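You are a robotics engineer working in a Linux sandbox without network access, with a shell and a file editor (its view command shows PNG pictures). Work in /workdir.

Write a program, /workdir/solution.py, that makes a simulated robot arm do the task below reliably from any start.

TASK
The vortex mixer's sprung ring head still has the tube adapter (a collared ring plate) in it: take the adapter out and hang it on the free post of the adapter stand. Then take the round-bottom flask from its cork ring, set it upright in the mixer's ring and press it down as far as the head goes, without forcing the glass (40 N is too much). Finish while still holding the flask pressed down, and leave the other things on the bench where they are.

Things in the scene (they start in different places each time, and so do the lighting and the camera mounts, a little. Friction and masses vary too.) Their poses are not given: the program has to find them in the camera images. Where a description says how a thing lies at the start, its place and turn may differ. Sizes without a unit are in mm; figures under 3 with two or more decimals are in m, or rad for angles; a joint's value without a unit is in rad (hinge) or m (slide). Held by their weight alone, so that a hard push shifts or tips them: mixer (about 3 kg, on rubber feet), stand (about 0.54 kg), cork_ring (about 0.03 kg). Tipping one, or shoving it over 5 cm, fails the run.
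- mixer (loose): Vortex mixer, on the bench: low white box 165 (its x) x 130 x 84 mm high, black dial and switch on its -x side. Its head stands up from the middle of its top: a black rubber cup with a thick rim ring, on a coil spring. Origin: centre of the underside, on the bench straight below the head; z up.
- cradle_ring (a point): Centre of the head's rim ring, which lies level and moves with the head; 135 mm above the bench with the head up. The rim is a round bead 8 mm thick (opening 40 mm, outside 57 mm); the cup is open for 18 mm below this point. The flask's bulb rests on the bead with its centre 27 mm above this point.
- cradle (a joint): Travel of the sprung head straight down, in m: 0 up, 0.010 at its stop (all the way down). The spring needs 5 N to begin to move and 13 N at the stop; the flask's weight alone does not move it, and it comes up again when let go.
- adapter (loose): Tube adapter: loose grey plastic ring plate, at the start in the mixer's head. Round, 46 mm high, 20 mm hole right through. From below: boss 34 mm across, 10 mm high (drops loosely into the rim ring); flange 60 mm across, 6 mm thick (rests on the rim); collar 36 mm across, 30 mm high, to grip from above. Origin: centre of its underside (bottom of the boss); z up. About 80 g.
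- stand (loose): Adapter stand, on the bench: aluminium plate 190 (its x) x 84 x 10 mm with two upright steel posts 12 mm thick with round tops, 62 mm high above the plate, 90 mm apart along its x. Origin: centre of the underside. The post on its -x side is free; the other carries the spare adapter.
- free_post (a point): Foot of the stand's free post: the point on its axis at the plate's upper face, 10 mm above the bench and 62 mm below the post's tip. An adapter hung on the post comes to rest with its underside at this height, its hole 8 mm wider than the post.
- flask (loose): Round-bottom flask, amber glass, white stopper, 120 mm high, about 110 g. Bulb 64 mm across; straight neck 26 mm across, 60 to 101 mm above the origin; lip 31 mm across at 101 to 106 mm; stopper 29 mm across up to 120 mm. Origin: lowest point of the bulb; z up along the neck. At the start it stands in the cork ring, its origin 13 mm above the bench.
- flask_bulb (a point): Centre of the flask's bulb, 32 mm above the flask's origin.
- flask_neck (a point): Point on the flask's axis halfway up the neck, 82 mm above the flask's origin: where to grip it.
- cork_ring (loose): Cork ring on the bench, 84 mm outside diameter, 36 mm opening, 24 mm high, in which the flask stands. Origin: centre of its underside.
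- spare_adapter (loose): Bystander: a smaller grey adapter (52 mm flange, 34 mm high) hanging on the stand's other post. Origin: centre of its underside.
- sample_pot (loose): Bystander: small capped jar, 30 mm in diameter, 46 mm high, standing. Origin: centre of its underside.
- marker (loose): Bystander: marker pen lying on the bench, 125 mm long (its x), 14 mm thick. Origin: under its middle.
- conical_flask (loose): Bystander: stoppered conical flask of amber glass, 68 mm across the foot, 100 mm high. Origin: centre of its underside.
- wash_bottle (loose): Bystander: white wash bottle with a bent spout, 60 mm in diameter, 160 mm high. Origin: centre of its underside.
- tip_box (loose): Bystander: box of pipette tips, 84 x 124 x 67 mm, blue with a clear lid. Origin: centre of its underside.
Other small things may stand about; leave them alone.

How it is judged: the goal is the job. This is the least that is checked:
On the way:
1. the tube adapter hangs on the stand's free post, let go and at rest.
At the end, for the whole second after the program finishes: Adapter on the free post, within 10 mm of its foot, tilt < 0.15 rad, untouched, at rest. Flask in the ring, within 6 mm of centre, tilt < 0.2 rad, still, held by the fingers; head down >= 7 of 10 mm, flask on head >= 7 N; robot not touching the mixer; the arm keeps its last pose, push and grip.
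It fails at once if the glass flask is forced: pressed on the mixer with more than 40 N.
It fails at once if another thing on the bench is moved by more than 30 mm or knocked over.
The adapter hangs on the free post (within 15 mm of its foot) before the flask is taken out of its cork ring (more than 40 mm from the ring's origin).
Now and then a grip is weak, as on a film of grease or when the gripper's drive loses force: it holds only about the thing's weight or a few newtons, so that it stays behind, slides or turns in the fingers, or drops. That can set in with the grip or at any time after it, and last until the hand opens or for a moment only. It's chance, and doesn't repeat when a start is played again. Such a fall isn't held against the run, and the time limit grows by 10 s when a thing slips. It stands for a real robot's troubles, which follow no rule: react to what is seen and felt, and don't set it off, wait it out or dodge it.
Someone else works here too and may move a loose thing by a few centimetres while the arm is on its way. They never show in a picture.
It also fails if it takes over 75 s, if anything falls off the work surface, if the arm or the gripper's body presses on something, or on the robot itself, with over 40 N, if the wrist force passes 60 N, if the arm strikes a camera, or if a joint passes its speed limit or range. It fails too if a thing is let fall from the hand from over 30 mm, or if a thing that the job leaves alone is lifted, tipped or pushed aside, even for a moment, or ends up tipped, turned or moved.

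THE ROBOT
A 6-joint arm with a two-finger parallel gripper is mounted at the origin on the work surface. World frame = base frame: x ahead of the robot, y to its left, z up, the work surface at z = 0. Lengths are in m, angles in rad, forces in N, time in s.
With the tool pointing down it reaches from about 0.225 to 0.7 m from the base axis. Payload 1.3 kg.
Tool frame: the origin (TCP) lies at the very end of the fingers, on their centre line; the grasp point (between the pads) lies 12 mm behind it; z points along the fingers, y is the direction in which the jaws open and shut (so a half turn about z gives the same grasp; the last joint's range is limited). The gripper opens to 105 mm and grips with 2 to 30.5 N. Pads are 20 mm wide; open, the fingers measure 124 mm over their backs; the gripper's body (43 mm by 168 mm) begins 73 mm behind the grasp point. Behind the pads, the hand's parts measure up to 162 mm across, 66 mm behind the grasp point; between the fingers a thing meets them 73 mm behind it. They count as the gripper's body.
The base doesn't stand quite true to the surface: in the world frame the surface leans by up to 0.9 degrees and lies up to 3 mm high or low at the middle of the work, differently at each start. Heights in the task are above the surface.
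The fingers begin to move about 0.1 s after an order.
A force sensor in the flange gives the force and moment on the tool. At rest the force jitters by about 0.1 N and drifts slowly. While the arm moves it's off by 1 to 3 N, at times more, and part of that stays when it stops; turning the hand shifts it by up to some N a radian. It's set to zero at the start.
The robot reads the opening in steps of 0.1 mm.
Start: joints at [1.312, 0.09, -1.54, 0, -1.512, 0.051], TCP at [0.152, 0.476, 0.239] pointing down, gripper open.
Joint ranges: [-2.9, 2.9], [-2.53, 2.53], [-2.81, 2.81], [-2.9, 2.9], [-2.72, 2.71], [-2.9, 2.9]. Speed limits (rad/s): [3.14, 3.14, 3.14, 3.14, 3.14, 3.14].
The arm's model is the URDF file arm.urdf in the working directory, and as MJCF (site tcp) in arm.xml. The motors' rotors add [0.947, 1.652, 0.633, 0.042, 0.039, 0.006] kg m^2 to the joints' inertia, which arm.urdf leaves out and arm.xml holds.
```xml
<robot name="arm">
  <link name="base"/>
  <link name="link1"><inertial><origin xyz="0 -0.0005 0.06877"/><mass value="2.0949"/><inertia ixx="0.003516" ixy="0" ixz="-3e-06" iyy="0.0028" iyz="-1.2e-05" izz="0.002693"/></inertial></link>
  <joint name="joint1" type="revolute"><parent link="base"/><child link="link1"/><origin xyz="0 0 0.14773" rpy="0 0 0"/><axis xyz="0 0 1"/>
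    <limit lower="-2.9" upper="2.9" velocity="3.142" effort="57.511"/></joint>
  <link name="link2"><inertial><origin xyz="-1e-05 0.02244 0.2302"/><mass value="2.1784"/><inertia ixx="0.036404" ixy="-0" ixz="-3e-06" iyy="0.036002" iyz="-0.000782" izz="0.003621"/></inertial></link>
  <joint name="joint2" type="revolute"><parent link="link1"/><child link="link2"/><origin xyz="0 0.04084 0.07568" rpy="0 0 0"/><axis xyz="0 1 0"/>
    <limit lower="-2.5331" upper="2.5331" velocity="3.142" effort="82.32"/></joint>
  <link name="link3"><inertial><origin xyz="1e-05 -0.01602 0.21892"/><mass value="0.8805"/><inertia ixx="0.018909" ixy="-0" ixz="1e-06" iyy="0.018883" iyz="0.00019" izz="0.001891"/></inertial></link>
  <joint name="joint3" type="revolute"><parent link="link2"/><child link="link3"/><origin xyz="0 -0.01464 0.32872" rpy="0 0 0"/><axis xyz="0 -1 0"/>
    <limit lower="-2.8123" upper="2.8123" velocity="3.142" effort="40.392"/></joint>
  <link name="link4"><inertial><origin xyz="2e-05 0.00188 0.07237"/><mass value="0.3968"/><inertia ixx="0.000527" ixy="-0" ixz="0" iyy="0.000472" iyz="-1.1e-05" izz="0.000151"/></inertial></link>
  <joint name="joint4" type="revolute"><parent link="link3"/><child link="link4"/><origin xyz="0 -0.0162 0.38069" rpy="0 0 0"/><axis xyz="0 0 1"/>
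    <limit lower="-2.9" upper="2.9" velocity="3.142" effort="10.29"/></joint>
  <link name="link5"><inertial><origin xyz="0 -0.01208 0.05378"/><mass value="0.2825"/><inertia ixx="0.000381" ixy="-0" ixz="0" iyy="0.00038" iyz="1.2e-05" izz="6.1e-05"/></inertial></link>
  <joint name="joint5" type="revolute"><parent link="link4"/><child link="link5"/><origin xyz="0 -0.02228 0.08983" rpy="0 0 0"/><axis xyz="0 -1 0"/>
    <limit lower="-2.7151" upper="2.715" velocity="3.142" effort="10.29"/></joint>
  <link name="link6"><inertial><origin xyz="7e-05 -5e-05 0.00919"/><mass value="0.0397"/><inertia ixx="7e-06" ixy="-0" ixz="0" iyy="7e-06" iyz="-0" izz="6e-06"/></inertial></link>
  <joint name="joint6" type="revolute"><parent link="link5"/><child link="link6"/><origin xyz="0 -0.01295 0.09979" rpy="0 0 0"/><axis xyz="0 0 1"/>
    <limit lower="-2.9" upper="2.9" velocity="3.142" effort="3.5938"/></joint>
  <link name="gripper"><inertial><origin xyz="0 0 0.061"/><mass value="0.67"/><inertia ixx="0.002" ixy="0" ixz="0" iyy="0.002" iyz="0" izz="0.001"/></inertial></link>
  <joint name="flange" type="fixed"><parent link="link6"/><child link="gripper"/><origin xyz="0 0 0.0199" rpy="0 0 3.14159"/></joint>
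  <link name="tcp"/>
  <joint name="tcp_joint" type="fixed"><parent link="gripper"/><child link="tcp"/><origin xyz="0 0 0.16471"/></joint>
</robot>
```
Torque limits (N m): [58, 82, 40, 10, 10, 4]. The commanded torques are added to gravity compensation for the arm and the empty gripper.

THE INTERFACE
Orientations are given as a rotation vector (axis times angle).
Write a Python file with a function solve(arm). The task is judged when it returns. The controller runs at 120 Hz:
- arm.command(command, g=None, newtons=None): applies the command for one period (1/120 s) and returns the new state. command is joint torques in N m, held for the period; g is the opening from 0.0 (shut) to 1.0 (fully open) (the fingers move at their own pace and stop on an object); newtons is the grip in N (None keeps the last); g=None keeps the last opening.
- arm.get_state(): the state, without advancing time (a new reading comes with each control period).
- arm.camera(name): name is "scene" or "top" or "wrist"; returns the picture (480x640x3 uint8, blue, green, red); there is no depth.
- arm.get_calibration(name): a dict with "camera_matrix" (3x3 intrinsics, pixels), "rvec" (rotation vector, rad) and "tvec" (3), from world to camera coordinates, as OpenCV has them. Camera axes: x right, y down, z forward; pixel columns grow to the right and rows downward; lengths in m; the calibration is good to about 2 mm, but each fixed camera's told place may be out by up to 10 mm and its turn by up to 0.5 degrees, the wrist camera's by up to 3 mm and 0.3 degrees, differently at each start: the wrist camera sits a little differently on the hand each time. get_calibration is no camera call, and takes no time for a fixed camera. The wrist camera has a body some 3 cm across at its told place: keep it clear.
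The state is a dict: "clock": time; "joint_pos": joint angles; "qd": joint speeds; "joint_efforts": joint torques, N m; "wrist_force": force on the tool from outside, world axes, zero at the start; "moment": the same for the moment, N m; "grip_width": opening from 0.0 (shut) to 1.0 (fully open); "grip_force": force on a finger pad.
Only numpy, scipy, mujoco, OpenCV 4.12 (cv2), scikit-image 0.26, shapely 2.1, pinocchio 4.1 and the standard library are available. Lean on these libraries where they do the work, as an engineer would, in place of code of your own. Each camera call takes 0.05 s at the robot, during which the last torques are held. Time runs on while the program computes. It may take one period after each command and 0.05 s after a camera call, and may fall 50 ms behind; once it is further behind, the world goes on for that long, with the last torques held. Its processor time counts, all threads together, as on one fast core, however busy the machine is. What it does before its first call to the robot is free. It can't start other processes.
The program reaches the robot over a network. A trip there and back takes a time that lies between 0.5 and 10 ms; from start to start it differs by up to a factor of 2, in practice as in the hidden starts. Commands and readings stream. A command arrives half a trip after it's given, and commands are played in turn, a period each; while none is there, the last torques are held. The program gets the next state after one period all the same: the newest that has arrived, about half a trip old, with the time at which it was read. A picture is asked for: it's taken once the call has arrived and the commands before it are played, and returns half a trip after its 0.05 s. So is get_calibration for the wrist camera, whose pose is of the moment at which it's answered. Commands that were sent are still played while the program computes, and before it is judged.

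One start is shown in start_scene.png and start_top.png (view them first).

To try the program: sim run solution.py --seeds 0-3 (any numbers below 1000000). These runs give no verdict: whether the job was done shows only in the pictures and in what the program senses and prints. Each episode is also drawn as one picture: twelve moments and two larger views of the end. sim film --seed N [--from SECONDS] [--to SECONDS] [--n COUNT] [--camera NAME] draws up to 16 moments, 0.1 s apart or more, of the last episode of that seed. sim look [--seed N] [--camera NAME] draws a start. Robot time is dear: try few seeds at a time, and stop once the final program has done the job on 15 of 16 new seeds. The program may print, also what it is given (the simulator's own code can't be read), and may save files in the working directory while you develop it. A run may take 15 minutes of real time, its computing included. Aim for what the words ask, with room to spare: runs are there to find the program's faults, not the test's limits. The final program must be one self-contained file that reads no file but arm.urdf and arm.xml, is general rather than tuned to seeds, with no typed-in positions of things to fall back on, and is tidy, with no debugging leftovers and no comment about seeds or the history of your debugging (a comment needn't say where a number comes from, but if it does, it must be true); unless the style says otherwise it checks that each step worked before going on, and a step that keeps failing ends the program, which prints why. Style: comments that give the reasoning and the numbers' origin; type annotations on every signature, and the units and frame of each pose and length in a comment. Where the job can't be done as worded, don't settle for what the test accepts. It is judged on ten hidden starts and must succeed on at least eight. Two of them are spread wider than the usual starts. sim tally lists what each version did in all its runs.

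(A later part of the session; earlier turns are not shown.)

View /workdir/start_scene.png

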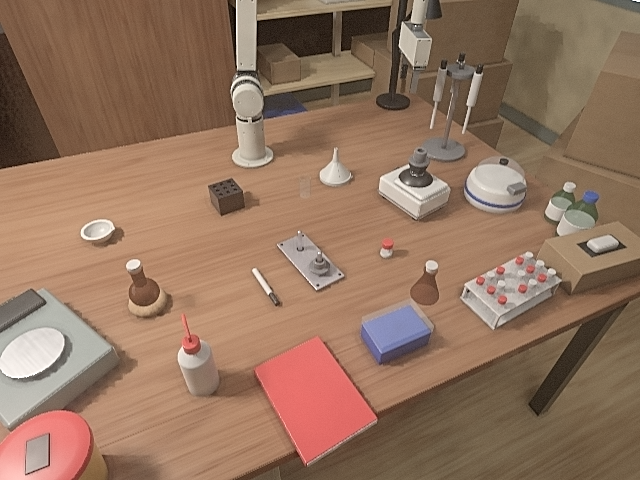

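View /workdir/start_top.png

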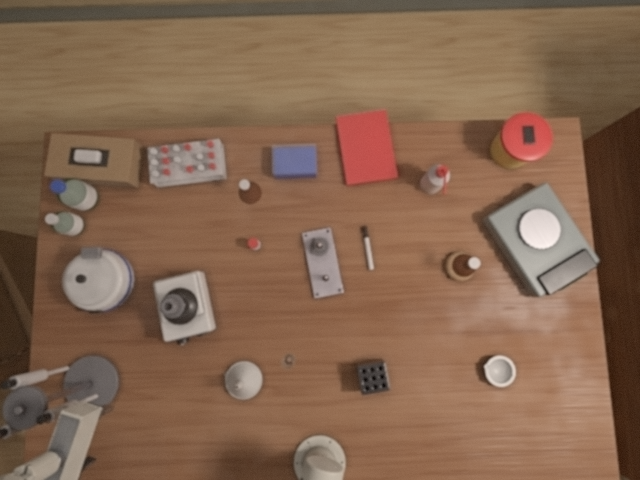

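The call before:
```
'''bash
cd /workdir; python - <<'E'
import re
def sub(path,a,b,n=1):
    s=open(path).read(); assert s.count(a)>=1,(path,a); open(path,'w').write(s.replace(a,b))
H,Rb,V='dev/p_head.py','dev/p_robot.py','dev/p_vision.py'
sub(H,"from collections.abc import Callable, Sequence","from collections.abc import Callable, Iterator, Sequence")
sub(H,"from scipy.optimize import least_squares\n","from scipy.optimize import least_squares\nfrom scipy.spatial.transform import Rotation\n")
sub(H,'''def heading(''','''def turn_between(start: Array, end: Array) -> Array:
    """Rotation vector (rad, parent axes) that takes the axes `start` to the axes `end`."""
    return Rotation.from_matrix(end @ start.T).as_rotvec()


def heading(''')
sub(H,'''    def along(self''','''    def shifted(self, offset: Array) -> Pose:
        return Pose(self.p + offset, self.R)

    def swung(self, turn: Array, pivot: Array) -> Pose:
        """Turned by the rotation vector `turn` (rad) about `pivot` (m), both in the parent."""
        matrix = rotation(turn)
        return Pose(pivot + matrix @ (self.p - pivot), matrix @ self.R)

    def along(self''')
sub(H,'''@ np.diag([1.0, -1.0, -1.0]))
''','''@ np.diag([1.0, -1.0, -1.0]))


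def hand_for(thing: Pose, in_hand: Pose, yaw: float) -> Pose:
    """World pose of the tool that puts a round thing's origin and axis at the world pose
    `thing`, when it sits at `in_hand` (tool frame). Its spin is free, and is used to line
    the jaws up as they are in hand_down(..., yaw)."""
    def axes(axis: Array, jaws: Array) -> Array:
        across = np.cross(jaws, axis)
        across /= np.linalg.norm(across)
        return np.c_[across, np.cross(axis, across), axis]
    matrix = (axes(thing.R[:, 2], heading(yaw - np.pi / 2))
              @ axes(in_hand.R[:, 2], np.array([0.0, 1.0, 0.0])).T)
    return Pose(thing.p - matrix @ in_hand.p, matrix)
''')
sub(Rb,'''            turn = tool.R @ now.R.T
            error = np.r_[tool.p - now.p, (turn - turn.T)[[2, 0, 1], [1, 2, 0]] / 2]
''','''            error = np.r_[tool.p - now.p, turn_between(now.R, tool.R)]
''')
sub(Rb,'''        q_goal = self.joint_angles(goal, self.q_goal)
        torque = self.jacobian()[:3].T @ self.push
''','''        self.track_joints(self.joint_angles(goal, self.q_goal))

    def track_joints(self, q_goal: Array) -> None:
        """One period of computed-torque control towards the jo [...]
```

View /tmp/m.png

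```text
3 MIXER 1.00 1.00 [-0.   0.7  1.2] [-0.   0.7  1.2] [0. 0.] [19.2 21.8 24.4 26.9 37.2 38.5] 0.022 0.044
3 ADAPTER 0.99 0.99 [0.3 0.7 1.3] [0.3 0.7 1.3] [-8.8 -1.3] [21.4 24.5 26.4 28.  28.3 28.9 32.8 51.1] 0.055 0.076
4 ADAPTER 0.81 0.81 [-0.3 -0.1 -0.9] [-0.3 -0.1 -0.9] [-6.9 -0.1] [20.8 23.3 24.  24.7 27.7 27.9 29.9 43.9] 0.082 0.124
5 ADAPTER 0.81 0.40 [-1.1 -0.3 -1.1] [25.3  7.4 -8.1] [7.  2.5] [22.9 25.1 25.9 28.3 29.2 32.2 32.3 33.9] 0.099 0.187
6 ADAPTER 0.84 0.40 [-2.8 -1.1 -1.3] [27.3  5.9  0.7] [15.3  5.3] [25.6 27.9 32.3 38.2 40.8 41.1 44.6 46.6] 0.075 0.134
8 ADAPTER 0.88 0.87 [ 1.2 -1.6 -1.3] [ 1.2 -1.6 -1.3] [-14.6  29.8] [28.1 32.9 36.  36.8 37.9 38.  45.5 47.9] 0.052 0.134
8 STAND 1.00 1.00 [ 0. -0. -0.] [ 0. -0. -0.] [0. 0.] [ 0.   1.8  2.7  3.6  3.8 27.8 56.7 67.9] 0.045 0.079
10 STAND 1.00 1.00 [ 0.  -0.  -0.1] [ 0.  -0.  -0.1] [0. 0.] [ 3.4 25.2 28.2 30.6 58.1 62.7 66.5 70.3] 0.037 0.060
10 ADAPTER 0.74 0.74 [-0.  -0.   0.9] [-0.  -0.   0.9] [12.3 -2.2] [27.2 28.8 30.1 30.5 32.8 34.9 36.9 41.1] 0.088 0.100
11 FLASK 1.00 0.44 [-0.  -0.  -0.2] [0.7 5.3 3. ] [12.3  2.8] [19.2 22.4 23.4 25.  26.7 33.6 35.3 40.5] 0.048 0.125
13 FLASK 0.89 0.88 [-0.4 -0.1 -0.3] [0. 0. 0.] [10.3 -0.4] [18.5 21.8 22.  25.5 25.7 27.6 37.6 38.5] 0.102 0.110
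15 FLASK 0.91 0.93 [ 0.2 -0.3  0.3] [ 0. -0. -0.] [-0.4 -0.2] [17.2 23.7 26.8 27.3 30.7 32.  37.5 43.1] 0.070 0.068
16 FLASK 0.98 0.98 [ 0.  -0.2  0.2] [ 0.  -0.1  0.2] [ 2.  -3.9] [17.1 18.8 19.2 24.8 25.5 26.  27.1 27.7] 0.041 0.052
16 MIXER 1.00 1.00 [0.  0.  1.1] [0.  0.  1.1] [0. 0.] [22.  26.9 27.1 30.8 33.3 33.3 37.2 39.7] 0.017 0.025
17 FLASK 0.91 0.65 [-0.1 -0.  -0.2] [23.1  6.3 -1. ] [ -9.1 -13.5] [12.  18.3 18.7 19.2 19.7 21.7 26.7 28. ] 0.075 0.084
17 MIXER 1.00 1.00 [0.3 0.1 1.2] [0.3 0.1 1.2] [0. 0.] [ 6.8 12.5 22.  22.2 22.2 23.2 25.9 46.7] 0.020 0.034
```

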